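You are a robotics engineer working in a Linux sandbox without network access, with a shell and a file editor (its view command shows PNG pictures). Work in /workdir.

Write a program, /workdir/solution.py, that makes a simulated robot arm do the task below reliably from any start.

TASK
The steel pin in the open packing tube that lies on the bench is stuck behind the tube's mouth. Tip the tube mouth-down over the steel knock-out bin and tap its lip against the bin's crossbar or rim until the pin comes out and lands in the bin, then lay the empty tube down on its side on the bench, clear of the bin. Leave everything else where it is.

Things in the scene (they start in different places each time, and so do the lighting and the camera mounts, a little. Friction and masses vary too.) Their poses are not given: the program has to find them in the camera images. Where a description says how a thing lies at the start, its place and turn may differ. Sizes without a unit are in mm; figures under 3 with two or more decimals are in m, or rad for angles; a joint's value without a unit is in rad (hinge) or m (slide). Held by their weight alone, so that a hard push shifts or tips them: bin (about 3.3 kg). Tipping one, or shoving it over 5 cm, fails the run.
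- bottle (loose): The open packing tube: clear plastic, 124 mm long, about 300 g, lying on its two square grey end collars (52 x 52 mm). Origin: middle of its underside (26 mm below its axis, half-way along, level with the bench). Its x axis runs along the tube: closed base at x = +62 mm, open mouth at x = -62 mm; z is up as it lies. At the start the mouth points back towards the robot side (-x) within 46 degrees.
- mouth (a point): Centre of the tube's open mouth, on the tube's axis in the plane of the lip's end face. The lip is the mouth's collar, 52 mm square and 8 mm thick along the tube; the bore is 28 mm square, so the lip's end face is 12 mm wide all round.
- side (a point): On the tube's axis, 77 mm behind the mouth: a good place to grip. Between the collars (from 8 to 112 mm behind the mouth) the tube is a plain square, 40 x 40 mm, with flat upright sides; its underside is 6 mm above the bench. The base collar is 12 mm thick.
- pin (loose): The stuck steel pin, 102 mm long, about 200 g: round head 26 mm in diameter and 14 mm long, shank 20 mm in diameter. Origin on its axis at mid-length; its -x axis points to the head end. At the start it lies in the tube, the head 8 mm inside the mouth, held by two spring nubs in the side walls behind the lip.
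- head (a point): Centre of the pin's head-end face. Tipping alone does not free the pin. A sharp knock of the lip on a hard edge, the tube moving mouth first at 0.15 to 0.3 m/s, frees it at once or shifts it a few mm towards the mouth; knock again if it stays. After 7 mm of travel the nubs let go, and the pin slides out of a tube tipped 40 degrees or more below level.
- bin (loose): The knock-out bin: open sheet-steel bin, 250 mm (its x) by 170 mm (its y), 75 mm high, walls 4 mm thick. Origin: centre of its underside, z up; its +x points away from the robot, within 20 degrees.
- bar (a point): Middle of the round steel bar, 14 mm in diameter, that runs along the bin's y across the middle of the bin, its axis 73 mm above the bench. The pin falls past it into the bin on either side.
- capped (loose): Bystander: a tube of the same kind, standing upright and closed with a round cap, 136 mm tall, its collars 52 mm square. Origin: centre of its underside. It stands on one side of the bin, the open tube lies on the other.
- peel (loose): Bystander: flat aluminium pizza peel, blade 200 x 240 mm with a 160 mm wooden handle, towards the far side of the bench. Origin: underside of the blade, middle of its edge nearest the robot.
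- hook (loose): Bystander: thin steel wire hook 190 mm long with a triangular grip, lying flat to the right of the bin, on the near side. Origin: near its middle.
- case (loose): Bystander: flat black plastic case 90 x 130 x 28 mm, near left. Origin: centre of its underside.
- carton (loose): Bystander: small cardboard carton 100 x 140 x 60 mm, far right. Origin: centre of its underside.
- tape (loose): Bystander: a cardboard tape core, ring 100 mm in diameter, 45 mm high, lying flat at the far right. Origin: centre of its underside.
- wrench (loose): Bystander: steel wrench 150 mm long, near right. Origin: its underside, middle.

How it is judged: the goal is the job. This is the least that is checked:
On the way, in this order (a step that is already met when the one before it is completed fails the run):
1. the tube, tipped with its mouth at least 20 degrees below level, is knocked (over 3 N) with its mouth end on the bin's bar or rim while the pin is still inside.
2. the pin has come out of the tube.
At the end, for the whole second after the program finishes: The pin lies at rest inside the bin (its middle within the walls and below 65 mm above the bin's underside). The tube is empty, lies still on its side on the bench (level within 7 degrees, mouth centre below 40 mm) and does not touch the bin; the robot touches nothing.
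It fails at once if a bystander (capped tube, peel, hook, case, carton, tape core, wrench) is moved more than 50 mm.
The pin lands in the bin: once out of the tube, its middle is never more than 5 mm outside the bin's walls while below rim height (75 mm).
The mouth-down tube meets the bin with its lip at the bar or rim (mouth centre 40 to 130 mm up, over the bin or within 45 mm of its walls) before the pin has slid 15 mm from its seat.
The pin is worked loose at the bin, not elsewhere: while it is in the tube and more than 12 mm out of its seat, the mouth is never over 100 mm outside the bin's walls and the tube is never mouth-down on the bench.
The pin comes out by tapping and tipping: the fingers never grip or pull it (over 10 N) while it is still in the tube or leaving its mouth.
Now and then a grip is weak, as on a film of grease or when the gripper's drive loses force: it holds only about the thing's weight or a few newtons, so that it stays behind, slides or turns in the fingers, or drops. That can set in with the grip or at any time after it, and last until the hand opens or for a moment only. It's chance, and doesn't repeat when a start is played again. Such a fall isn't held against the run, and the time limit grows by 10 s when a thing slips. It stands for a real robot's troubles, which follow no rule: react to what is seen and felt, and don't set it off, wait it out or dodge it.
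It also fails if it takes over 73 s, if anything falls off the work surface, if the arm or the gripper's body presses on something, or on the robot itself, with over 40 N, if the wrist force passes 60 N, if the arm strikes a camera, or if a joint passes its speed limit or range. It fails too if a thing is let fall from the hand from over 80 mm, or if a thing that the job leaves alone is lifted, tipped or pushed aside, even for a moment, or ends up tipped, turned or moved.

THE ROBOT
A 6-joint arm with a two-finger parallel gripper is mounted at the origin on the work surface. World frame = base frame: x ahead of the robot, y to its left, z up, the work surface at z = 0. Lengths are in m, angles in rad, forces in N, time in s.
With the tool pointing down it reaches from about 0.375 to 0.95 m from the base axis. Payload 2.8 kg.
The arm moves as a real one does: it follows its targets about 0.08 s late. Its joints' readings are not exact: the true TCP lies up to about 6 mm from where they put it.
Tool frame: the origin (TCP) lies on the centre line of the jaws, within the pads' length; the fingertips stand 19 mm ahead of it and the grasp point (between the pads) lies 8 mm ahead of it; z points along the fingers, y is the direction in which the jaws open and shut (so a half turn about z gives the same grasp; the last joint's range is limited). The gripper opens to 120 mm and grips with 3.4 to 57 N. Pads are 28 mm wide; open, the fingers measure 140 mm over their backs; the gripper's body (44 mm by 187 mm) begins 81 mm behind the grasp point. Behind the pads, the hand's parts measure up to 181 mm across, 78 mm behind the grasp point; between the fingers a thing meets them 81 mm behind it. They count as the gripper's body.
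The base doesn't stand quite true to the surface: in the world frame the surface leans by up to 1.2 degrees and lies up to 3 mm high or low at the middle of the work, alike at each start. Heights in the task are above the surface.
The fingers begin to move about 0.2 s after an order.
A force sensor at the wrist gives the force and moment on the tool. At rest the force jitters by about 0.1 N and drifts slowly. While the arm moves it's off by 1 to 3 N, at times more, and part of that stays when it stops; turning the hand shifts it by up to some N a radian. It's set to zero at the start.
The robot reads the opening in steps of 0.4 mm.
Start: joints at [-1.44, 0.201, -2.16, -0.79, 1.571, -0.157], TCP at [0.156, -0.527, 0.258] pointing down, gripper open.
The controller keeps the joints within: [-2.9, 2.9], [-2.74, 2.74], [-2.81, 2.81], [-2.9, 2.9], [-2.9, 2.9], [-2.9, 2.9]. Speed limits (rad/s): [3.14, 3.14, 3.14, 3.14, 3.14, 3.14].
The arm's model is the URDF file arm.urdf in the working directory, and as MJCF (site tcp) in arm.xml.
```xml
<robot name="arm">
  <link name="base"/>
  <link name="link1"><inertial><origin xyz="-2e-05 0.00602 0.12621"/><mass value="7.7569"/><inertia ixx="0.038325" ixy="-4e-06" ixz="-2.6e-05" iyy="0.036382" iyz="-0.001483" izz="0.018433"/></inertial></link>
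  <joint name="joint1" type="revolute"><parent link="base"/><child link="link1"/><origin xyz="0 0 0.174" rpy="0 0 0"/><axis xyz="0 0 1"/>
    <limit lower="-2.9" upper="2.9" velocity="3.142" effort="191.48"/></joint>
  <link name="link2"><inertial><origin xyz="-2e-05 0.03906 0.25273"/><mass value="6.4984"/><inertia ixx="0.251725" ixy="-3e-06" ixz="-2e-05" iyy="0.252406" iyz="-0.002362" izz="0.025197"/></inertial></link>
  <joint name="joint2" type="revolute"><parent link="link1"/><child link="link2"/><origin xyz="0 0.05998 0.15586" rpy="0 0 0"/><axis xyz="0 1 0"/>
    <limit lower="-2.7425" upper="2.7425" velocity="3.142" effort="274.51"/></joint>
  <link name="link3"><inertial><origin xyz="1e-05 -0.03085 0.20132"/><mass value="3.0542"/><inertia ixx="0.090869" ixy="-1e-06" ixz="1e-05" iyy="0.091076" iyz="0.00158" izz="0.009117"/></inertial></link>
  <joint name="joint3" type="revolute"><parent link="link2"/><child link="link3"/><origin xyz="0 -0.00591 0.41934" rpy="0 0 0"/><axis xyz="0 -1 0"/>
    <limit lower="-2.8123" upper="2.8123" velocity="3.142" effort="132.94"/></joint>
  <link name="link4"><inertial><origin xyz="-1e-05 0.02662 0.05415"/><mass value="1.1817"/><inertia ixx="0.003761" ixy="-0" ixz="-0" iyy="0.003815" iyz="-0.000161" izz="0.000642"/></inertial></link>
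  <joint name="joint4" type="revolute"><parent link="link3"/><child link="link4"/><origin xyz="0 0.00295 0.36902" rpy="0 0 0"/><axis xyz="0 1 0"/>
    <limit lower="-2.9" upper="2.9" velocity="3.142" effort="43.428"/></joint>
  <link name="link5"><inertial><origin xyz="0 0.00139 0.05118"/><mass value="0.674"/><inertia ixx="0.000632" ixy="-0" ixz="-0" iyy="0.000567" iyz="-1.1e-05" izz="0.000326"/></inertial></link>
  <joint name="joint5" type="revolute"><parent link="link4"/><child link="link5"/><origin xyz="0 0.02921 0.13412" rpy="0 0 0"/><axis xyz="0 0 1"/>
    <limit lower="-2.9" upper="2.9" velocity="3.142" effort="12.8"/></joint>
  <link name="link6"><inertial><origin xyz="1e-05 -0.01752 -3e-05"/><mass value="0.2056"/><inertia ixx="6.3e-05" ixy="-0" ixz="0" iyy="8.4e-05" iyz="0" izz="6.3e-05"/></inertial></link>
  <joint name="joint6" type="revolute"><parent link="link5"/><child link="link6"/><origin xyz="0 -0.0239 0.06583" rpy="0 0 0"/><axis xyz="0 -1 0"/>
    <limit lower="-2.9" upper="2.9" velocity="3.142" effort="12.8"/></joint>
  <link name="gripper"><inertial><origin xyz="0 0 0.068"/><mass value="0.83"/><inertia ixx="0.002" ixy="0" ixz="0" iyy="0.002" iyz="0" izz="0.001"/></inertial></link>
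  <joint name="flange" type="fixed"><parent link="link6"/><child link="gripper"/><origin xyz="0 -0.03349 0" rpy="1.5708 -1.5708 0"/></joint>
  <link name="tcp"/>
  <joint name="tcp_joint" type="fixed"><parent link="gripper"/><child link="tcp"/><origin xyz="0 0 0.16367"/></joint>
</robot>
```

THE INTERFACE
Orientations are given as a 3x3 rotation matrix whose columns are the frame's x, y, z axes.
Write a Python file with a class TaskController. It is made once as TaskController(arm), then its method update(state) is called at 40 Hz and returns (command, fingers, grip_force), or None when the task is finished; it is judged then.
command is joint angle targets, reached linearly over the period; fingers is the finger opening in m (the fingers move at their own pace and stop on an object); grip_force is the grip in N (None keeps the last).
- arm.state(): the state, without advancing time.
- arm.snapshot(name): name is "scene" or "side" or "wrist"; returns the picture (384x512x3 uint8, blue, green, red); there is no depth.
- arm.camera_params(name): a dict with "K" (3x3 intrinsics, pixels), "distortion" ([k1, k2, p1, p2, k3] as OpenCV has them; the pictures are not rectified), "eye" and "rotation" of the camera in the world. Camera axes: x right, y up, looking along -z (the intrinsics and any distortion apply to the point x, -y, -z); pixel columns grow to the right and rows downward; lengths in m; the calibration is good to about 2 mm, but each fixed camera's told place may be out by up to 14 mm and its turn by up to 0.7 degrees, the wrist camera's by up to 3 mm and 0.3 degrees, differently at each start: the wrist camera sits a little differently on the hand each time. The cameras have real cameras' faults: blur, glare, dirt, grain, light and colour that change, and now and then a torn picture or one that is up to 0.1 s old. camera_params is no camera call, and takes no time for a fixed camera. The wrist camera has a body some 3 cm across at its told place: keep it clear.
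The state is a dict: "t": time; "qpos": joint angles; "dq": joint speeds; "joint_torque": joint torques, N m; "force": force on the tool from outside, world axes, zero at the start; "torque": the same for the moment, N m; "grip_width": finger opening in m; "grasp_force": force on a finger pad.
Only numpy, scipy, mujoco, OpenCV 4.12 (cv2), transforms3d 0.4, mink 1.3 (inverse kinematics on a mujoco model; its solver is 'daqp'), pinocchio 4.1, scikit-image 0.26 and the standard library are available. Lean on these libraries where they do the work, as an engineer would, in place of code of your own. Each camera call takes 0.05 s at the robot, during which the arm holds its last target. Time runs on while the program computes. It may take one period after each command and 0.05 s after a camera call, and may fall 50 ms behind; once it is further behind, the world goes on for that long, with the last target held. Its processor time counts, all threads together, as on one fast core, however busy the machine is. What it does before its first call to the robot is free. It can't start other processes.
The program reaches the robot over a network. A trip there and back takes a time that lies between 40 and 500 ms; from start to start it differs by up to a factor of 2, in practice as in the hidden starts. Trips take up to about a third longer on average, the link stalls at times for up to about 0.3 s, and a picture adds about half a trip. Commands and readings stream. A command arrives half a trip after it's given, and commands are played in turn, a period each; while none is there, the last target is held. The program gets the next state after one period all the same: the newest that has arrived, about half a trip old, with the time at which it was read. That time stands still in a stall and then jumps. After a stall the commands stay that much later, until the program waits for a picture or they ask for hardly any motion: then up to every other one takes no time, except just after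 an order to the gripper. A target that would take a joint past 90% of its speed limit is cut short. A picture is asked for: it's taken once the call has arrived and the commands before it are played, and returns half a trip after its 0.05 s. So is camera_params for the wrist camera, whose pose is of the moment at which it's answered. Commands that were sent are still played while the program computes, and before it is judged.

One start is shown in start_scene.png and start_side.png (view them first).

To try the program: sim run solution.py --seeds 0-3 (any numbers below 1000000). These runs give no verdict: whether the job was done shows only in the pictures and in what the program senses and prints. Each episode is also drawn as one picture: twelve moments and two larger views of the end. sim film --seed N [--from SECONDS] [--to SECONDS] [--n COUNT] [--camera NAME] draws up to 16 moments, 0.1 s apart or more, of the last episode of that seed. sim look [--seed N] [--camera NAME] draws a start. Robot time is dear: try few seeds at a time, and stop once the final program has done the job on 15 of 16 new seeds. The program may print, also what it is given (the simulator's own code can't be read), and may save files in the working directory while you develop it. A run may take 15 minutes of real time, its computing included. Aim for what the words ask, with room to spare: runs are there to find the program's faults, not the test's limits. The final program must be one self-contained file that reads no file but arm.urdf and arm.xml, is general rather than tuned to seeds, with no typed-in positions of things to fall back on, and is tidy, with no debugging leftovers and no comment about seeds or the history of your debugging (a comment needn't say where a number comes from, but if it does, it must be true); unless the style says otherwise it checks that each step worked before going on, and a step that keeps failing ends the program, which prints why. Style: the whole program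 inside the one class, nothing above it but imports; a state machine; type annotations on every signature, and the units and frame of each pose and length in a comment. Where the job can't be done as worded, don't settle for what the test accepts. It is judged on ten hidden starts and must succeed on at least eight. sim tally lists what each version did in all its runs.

View /workdir/start_scene.png

View /workdir/start_side.png

```bash
cd /workdir; ls -la; cat arm.xml; sim --help; nproc; python -V
```

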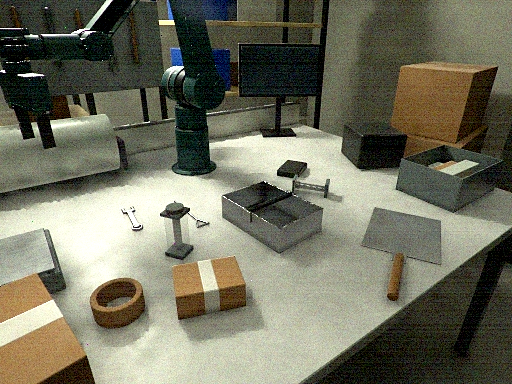

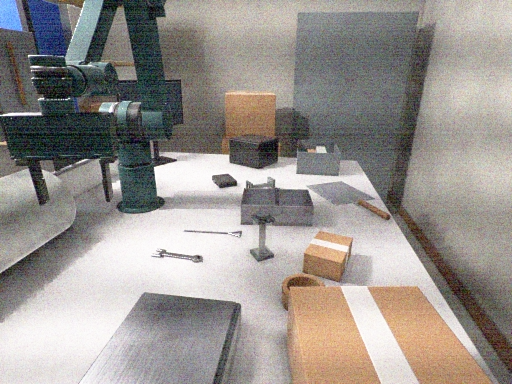

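```text
total 872
drwxr-xr-x  3 agent agent   4096 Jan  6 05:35 .
drwxr-xr-x 23 root  root    4096 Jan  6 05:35 ..
-rw-r--r--  1 agent agent   3051 Jan  1  1970 arm.urdf
-rw-r--r--  1 agent agent   2091 Jan  1  1970 arm.xml
drwxr-xr-x  2 agent agent   4096 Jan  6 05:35 pics
-rw-r--r--  1 agent agent 454269 Jan  1  1970 start_scene.png
-rw-r--r--  1 agent agent 416532 Jan  1  1970 start_side.png
<mujoco model="arm">
  <compiler angle="radian" eulerseq="XYZ"/>
  <worldbody>
    <body name="link1" pos="0 0 0.174" euler="0 0 0">
      <joint name="joint1" axis="0 0 1" range="-2.9 2.9" armature="3.19"/>
      <inertial pos="-2e-05 0.00602 0.12621" mass="7.7569" fullinertia="0.038325 0.036382 0.018433 -4e-06 -2.6e-05 -0.001483"/>
      <body name="link2" pos="0 0.05998 0.15586" euler="0 0 0">
        <joint name="joint2" axis="0 1 0" range="-2.7425 2.7425" armature="5.22"/>
        <inertial pos="-2e-05 0.03906 0.25273" mass="6.4984" fullinertia="0.251725 0.252406 0.025197 -3e-06 -2e-05 -0.002362"/>
        <body name="link3" pos="0 -0.00591 0.41934" euler="0 0 0">
          <joint name="joint3" axis="0 -1 0" range="-2.8123 2.8123" armature="1.76"/>
          <inertial pos="1e-05 -0.03085 0.20132" mass="3.0542" fullinertia="0.090869 0.091076 0.009117 -1e-06 1e-05 0.00158"/>
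          <body name="link4" pos="0 0.00295 0.36902" euler="0 0 0">
            <joint name="joint4" axis="0 1 0" range="-2.9 2.9" armature="0.224"/>
            <inertial pos="-1e-05 0.02662 0.05415" mass="1.1817" fullinertia="0.003761 0.003815 0.000642 -0 -0 -0.000161"/>
            <body name="link5" pos="0 0.02921 0.13412" euler="0 0 0">
              <joint name="joint5" axis="0 0 1" range="-2.9 2.9" armature="0.0714"/>
              <inertial pos="0 0.00139 0.05118" mass="0.674" fullinertia="0.000632 0.000567 0.000326 -0 -0 -1.1e-05"/>
              <body name="link6" pos="0 -0.0239 0.06583" euler="0 0 0">
                <joint name="joint6" axis="0 -1 0" range="-2.9 2.9" armature="0.0624"/>
                <inertial pos="1e-05 -0.01752 -3e-05" mass="0.2056" fullinertia="6.3e-05 8.4e-05 6.3e-05 -0 0 0"/>
                <body name="gripper" pos="0 -0.03349 0" euler="1.5708 -1.5708 0">
                  <inertial pos="0 0 0.068" mass="0.83" diaginertia="0.002 0.002 0.001"/>
                  <site name="tcp" pos="0 0 0.16367"/>
                </body>
              </body>
            </body>
          </body>
        </body>
      </body>
    </body>
  </worldbody>
</mujoco>usage: sim [-h] {run,look,film,tally} ...

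positional arguments:
  {run,look,film,tally}

options:
  -h, --help            show this help message and exit
4
Python 3.13.15
```

```bash
cd /workdir; for c in run look film tally; do sim $c --help; done; ls pics; sim look --seed 1 --camera wrist; for s in 1 2 3 4 5 6; do sim look --seed $s --camera scene; done; ls pics
```

```text
usage: sim run [-h] [--seeds SEEDS] [--film] program

positional arguments:
  program

options:
  -h, --help     show this help message and exit
  --seeds SEEDS
  --film
usage: sim look [-h] [--seed SEED] [--camera CAMERA]

options:
  -h, --help       show this help message and exit
  --seed SEED
  --camera CAMERA
usage: sim film [-h] [--seed SEED] [--from START] [--to STOP] [--n N]
                [--camera CAMERA]

options:
  -h, --help       show this help message and exit
  --seed SEED
  --from START
  --to STOP
  --n N
  --camera CAMERA
usage: sim tally [-h] [program]

positional arguments:
  program

options:
  -h, --help  show this help message and exit
picture: /workdir/pics/look_1.png
picture: /workdir/pics/look_2.png
picture: /workdir/pics/look_3.png
picture: /workdir/pics/look_4.png
picture: /workdir/pics/look_5.png
picture: /workdir/pics/look_6.png
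picture: /workdir/pics/look_7.png
look_1.png
look_2.png
look_3.png
look_4.png
look_5.png
look_6.png
look_7.png
```

```bash
cd /workdir; python -c "
import cv2,numpy as np
im=[cv2.imread(f'pics/look_{i}.png') for i in range(1,8)]
print([i.shape for i in im])
cv2.imwrite('m.png',np.vstack([np.hstack(im[1:4]),np.hstack(im[4:7])]))
"
```

View /workdir/m.png

View /workdir/pics/look_1.png

```text
[(384, 512, 3), (384, 512, 3), (384, 512, 3), (384, 512, 3), (384, 512, 3), (384, 512, 3), (384, 512, 3)]
```

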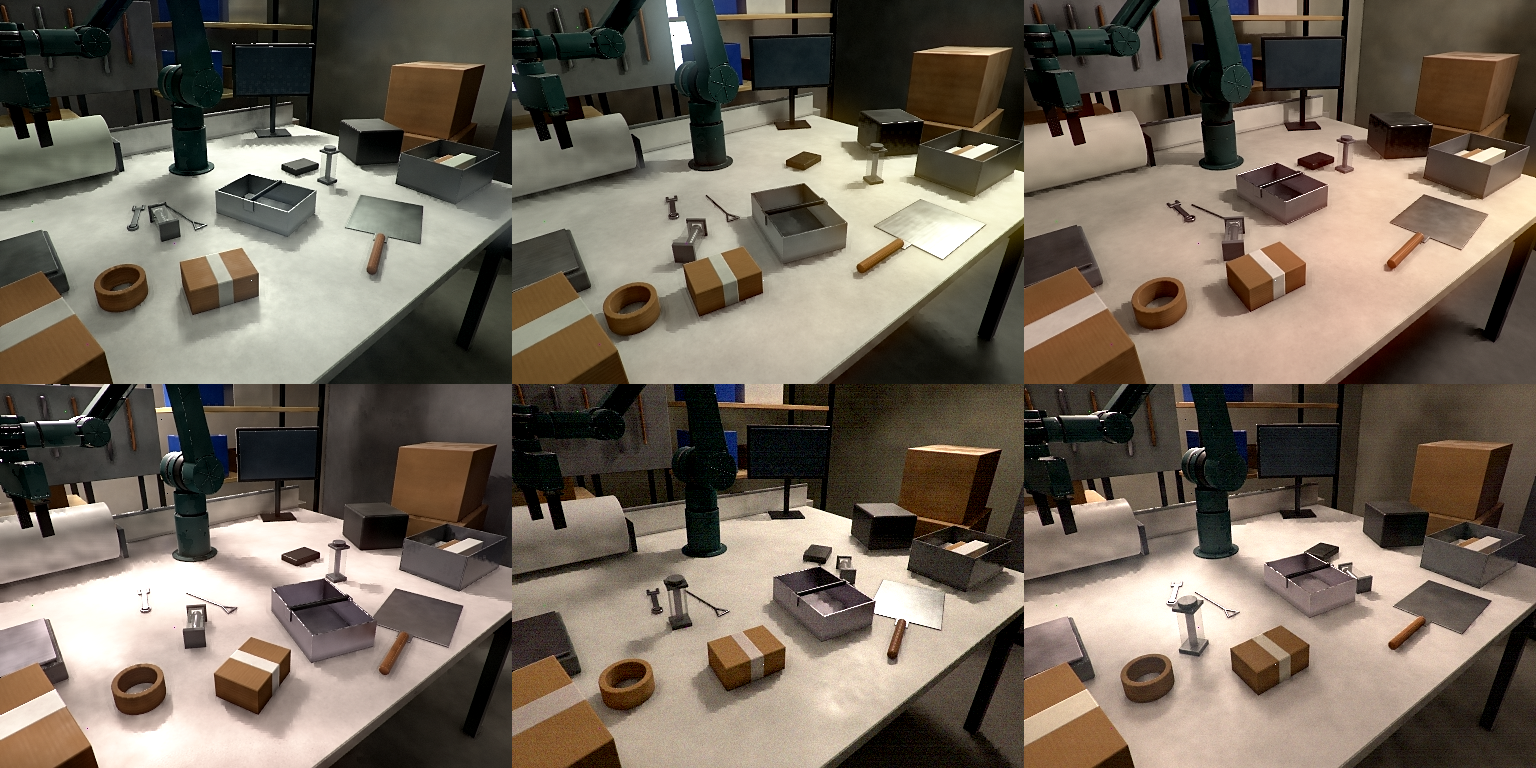

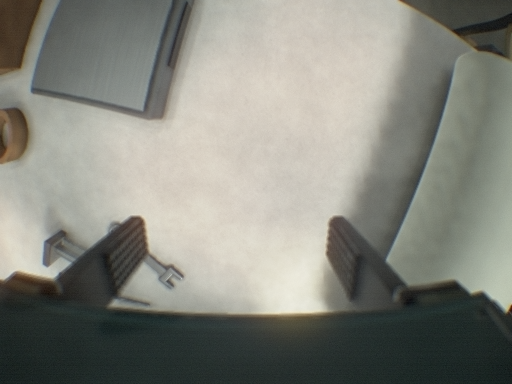

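```bash
cd /workdir; mkdir -p dev data; cat > dev/p0.py <<'E'
import numpy as np, mujoco, time
np.set_printoptions(precision=4,suppress=True,linewidth=150)
class TaskController:
    def __init__(s,arm):
        s.arm=arm; m=mujoco.MjModel.from_xml_path('arm.xml'); d=mujoco.MjData(m)
        st=arm.state(); print(st)
        d.qpos[:]=st['qpos']; mujoco.mj_kinematics(m,d); p=d.site_xpos[0]; R=d.site_xmat[0].reshape(3,3); print(p,R)
        for c in ['scene','side','wrist']:
            cp=arm.camera_params(c); print(c,cp, arm.state()['t'])
        print(R.T@(np.array(cp['eye'])-p), R.T@np.array(cp['rotation']))
        for i in range(3):
            arm.snapshot('wrist'); print(arm.state()['t'])
        s.n=0
    def update(s,st):
        s.n+=1; print(st['t'],st['force'],st['grip_width'])
        if s.n>10: return None
        return st['qpos'],0.12,None
E
sim run dev/p0.py --seeds 1
```

```text
seed 1: ran (2.46 s)
  peaks (forces smoothed over 0.04 s; joint_speed as a share of its limit): {'wrist_N': 0.05, 'joint_speed': 0.0}
  printed:
    {'t': 0.0, 'qpos': array([-1.4404,  0.2008, -2.1606, -0.7857,  1.5708, -0.1574]), 'dq': array([-0.0009, -0.0005,  0.0009, -0.0003,  0.    ,  0.0006]), 'joint_torque': array([  0.0542, -40.3956,  23.8199,  -3.9001,   0.0638,   0.0498]), 'force': array([0., 0., 0.]), 'torque': array([0.0075, 0.005 , 0.0028]), 'grasp_force': 0.0, 'grip_width': 0.11999}
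    [ 0.156  -0.5262  0.2564] [[ 0.2838 -0.9589 -0.0006]
     [-0.9589 -0.2838  0.0049]
     [-0.0049 -0.0008 -1.    ]]
    scene {'K': array([[345.12  ,   0.    , 263.2173],
           [  0.    , 344.7467, 191.98  ],
           [  0.    ,   0.    ,   1.    ]]), 'distortion': array([-0.0546,  0.0641,  0.0003, -0.    , -0.0207]), 'eye': array([ 1.2189, -0.6102,  0.4762]), 'rotation': array([[ 0.6256, -0.3228,  0.7102],
           [ 0.78  ,  0.2412, -0.5774],
           [ 0.0151,  0.9152,  0.4027]])} 0.0
    side {'K': array([[312.04 ,   0.   , 257.044],
           [  0.   , 311.728, 192.276],
           [  0.   ,   0.   ,   1.   ]]), 'distortion': array([-0.0533,  0.0613,  0.0001,  0.0002, -0.0203]), 'eye': array([ 0.607 , -1.0895,  0.4579]), 'rotation': array([[ 0.9952,  0.0038,  0.0979],
           [ 0.0905,  0.3453, -0.9341],
           [-0.0374,  0.9385,  0.3433]])} 0.0
    wrist {'K': array([[272.152,   0.   , 255.5  ],
           [  0.   , 271.784, 191.5  ],
           [  0.   ,   0.   ,   1.   ]]), 'distortion': array([-0.1905,  0.02  ,  0.    ,  0.    ,  0.    ]), 'eye': array([ 0.1674, -0.6004,  0.3997]), 'rotation': array([[-0.959 ,  0.2735,  0.0745],
           [-0.2835, -0.9239, -0.2569],
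           [-0.0015, -0.2675,  0.9636]])} 0.0667
    [ 0.0737  0.01   -0.1436] [[-0.0004  0.9649  0.2628]
     [ 1.      0.0002  0.0008]
     [ 0.0007  0.2628 -0.9649]]
    0.2833
    0.5333
    0.75
    0.75 [-0.0148  0.1787 -0.1111] 0.11999
    0.775 [-0.0413  0.0089 -0.136 ] 0.11999
    0.825 [-0.0382 -0.0398 -0.0149] 0.11999
    0.85 [-0.0553  0.0301  0.0838] 0.11999
    0.875 [-0.1089 -0.0482 -0.0127] 0.11999
    0.8917 [ 0.0425 -0.0677 -0.1193] 0.11999
    0.9167 [ 0.008  -0.0893  0.0106] 0.11999
    0.95 [ 0.019  -0.063  -0.0411] 0.11999
    0.975 [-0.0246 -0.0657 -0.1282] 0.11999
    1.0 [-0.0292 -0.0187  0.1288] 0.11999
    1.025 [-0.1154  0.0333 -0.0893] 0.11999
seed 1 drawn, picture: /workdir/pics/film_1_1.png
1 run
```

```bash
cd /workdir; cat > dev/p1.py <<'E'
import numpy as np, mujoco, time, mink, pickle, os, cv2
from scipy.spatial.transform import Rotation as Rot
np.set_printoptions(precision=4,suppress=True,linewidth=150)
def down(yaw,tilt=0):
    return (Rot.from_euler('z',yaw)*Rot.from_euler('y',-tilt)).as_matrix()@np.diag([1,-1,-1.])
class TaskController:
    def __init__(s,arm):
        s.arm=arm; s.m=mujoco.MjModel.from_xml_path('arm.xml'); s.c=mink.Configuration(s.m)
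        s.task=mink.FrameTask('tcp','site',1.,.3)
        s.st=arm.state(); s.q=np.array(s.st['qpos']); s.g=s.run(); s.rec=[]; s.log=[]
    def fk(s,q):
        s.c.update(q); return s.c.get_transform_frame_to_world('tcp','site').as_matrix()
    def ik(s,p,R,q):
        T=np.eye(4);T[:3,:3]=R;T[:3,3]=p
        s.c.update(q); s.task.set_target(mink.SE3.from_matrix(T))
        for i in range(60):
            v=mink.solve_ik(s.c,[s.task],1.,'daqp',damping=1e-4); v=v*min(1,.3/max(1e-9,abs(v).max())); s.c.integrate_inplace(v,1.)
            if abs(v).max()<1e-5:break
        return s.c.q.copy()
    def go(s,q1):
        q0=s.q.copy(); n=int(max(.8,abs(q1-q0).max()*1.875/1.6)*40)
        for i in range(1,n+1):
            u=i/n; s.q=q0+(q1-q0)*(10*u**3-15*u**4+6*u**5); yield
        for i in range(12): yield
    def snap(s,names):
        for n in names:
            im=s.arm.snapshot(n); cp=s.arm.camera_params(n); st=s.arm.state()
            T=s.fk(st['qpos'])
            s.rec.append(dict(name=n,im=im,cp=cp,T=T,q=st['qpos'],qc=s.q.copy()))
            if n=='wrist': print(round(st['t'],2),T[:3,:3].T@(cp['eye']-T[:3,3]),Rot.from_matrix(T[:3,:3].T@cp['rotation']).as_rotvec(),st['qpos']-s.q,st['force'],st['torque'])
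    def run(s):
        s.snap(['scene','side'])
        for p,yaw,tilt in [((.55,-.15,.36),0,0),((.55,0,.40),0,0),((.55,.15,.36),0,0),((.55,.26,.16),0,0),((.55,0,.22),0,0),((.55,-.26,.16),0,0)]:
            yield from s.go(s.ik(p,down(yaw,tilt),s.q)); s.snap(['wrist'])
        pickle.dump((s.rec,s.log),open(f'data/s_{time.time():.2f}_{s.rec[0]["cp"]["eye"][0]:.4f}.pkl','wb'))
    def update(s,st):
        s.st=st; s.log.append((st,s.q.copy()))
        try: next(s.g)
        except StopIteration: return None
        return s.q,0.12,None
E
sim run dev/p1.py --seeds 1,2,5,6 || sim run dev/p1.py --seeds 3-6; ls data
```

```text
seed 1: ran (10.98 s)
  peaks (forces smoothed over 0.04 s; joint_speed as a share of its limit): {'wrist_N': 2.75, 'joint_speed': 0.52}
  printed:
    2.26 [ 0.0736  0.01   -0.1436] [2.0795 2.0799 0.279 ] [-0.0006 -0.0008  0.0001 -0.0001  0.      0.0001] [ 1.2369  4.1324 -0.0247] [ 0.0303 -0.0024  0.0691]
    3.74 [ 0.0736  0.01   -0.1436] [2.0795 2.0799 0.2791] [ 0.0005  0.0003  0.      0.0002  0.0001 -0.0001] [1.4347 4.1361 0.0538] [ 0.0304 -0.0045  0.0753]
    5.22 [ 0.0736  0.01   -0.1436] [2.0794 2.0799 0.279 ] [-0.0003 -0.0003  0.0005  0.0004  0.0001  0.0001] [1.2554 4.2061 0.2975] [ 0.0228 -0.0148  0.0693]
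    6.69 [ 0.0736  0.01   -0.1436] [2.0794 2.0799 0.279 ] [ 0.0001  0.0022  0.001  -0.0011  0.0001  0.    ] [1.075  3.8694 0.5419] [ 0.0503 -0.0161  0.062 ]
    8.14 [ 0.0736  0.01   -0.1436] [2.0794 2.0799 0.279 ] [ 0.0012 -0.0022 -0.0004 -0.0006  0.      0.0003] [1.3665 3.9447 0.3886] [ 0.0191 -0.0148  0.0677]
    9.62 [ 0.0736  0.01   -0.1436] [2.0794 2.0799 0.279 ] [-0.0017  0.0012 -0.0005  0.0007  0.0002 -0.0001] [1.2128 4.1442 0.2782] [ 0.0522 -0.0166  0.0728]
seed 2: ran (11.82 s)
  peaks (forces smoothed over 0.04 s; joint_speed as a share of its limit): {'wrist_N': 3.9, 'joint_speed': 0.52}
  printed:
    2.54 [ 0.0736  0.01   -0.1436] [2.0794 2.0799 0.2791] [-0.0004 -0.001   0.0002 -0.0001  0.0001  0.0001] [-0.2912  1.3604  0.0353] [ 0.0078  0.0027 -0.0069]
    4.11 [ 0.0736  0.01   -0.1436] [2.0794 2.0799 0.279 ] [ 0.0003  0.0001 -0.0001  0.0003  0.0001 -0.0001] [-0.358   1.2719  0.1015] [ 0.0007 -0.0065 -0.0021]
    5.67 [ 0.0736  0.01   -0.1436] [2.0794 2.0799 0.279 ] [ 0.     -0.0007 -0.0001  0.0007  0.0001  0.0001] [-0.3374  1.1081 -0.2449] [0.0032 0.0104 0.0041]
    7.25 [ 0.0736  0.01   -0.1436] [2.0794 2.0799 0.279 ] [-0.      0.0012  0.0005 -0.0013  0.      0.    ] [-0.5131  1.148   0.2684] [-0.0023 -0.0093 -0.0103]
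    8.82 [ 0.0736  0.01   -0.1436] [2.0794 2.0799 0.279 ] [ 0.0007 -0.0023 -0.0005 -0.0004  0.0001  0.0002] [ 0.0415  1.0387 -0.0392] [-0.0026 -0.0121 -0.0071]
    10.42 [ 0.0736  0.01   -0.1436] [2.0794 2.0799 0.279 ] [-0.0014  0.0015 -0.0003  0.0005  0.     -0.0001] [-0.5037  1.276   0.041 ] [-0.0105 -0.0042 -0.0218]
seed 5: ran (11.94 s)
  peaks (forces smoothed over 0.04 s; joint_speed as a share of its limit): {'wrist_N': 6.43, 'joint_speed': 0.52}
  printed:
    2.67 [ 0.0736  0.01   -0.1436] [2.0794 2.0799 0.2791] [-0.0006 -0.0009  0.0002 -0.0002  0.0001  0.0001] [-1.2203 -2.1061  0.1788] [-0.1203  0.0784  0.1044]
    4.28 [ 0.0737  0.01   -0.1435] [2.0794 2.0799 0.2791] [ 0.0005  0.0004 -0.0003  0.0004  0.     -0.0001] [-1.584  -2.0195 -0.348 ] [-0.1282  0.0986  0.1091]
    5.83 [ 0.0736  0.01   -0.1436] [2.0794 2.0799 0.279 ] [-0.0004 -0.0003  0.0004  0.0004  0.0001  0.0001] [-1.2646 -2.3585  0.1252] [-0.125   0.0807  0.0891]
    7.39 [ 0.0736  0.01   -0.1436] [2.0794 2.0799 0.279 ] [ 0.0003  0.0013  0.0008 -0.0012  0.0001  0.    ] [-0.9217 -2.5667 -0.137 ] [-0.1272  0.0591  0.0918]
    8.97 [ 0.0736  0.01   -0.1436] [2.0794 2.0799 0.279 ] [ 0.0006 -0.0004 -0.0002 -0.0008 -0.0003  0.0001] [-1.2935 -2.0539  0.1658] [-0.1296  0.0723  0.0919]
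    10.55 [ 0.0736  0.01   -0.1436] [2.0794 2.0799 0.279 ] [-0.0004 -0.0014 -0.0003  0.0003  0.0005 -0.0001] [-1.3736 -1.7859  0.0976] [-0.11    0.0695  0.0906]
seed 6: ran (12.98 s)
  peaks (forces smoothed over 0.04 s; joint_speed as a share of its limit): {'wrist_N': 7.76, 'joint_speed': 0.52}
  printed:
    2.83 [ 0.0736  0.01   -0.1436] [2.0794 2.0799 0.2791] [ 0.0003 -0.0005  0.0002  0.0001  0.      0.    ] [-3.6008 -1.091   0.3051] [-0.021   0.0996 -0.0797]
    4.53 [ 0.0736  0.01   -0.1436] [2.0794 2.0799 0.2791] [-0.0007  0.0002 -0.0001  0.0002  0.0001 -0.0001] [-3.656  -1.1566  0.0412] [-0.0193  0.1024 -0.0798]
    6.28 [ 0.0736  0.01   -0.1436] [2.0794 2.0799 0.279 ] [ 0.0011 -0.0001  0.0002  0.0002  0.0001  0.0001] [-3.4506 -0.8222  0.4074] [-0.0193  0.0944 -0.0876]
    8.08 [ 0.0736  0.01   -0.1436] [2.0794 2.0799 0.2791] [-0.0001  0.0005  0.0002 -0.0011  0.0001 -0.    ] [-3.5882 -1.051  -0.0658] [-0.0216  0.1039 -0.0873]
    9.86 [ 0.0737  0.01   -0.1437] [2.0796 2.08   0.2788] [ 0.0002 -0.0023 -0.0004 -0.0003  0.0001  0.0001] [-3.5365 -0.6817 -0.0664] [-0.012   0.1115 -0.076 ]
    11.57 [ 0.0736  0.01   -0.1436] [2.0794 2.0799 0.279 ] [-0.0019  0.0022 -0.0003  0.0005 -0.0007 -0.0001] [-3.532  -1.271   0.0078] [-0.0307  0.1096 -0.0804]
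seed 1 drawn, picture: /workdir/pics/film_5_1.png
seed 2 drawn, picture: /workdir/pics/film_5_2.png
seed 5 drawn, picture: /workdir/pics/film_5_5.png
seed 6 drawn, picture: /workdir/pics/film_5_6.png
4 run
s_1799213824.28_1.2189.pkl
s_1799213824.71_1.2296.pkl
s_1799213824.75_1.2231.pkl
s_1799213825.16_1.2166.pkl
```

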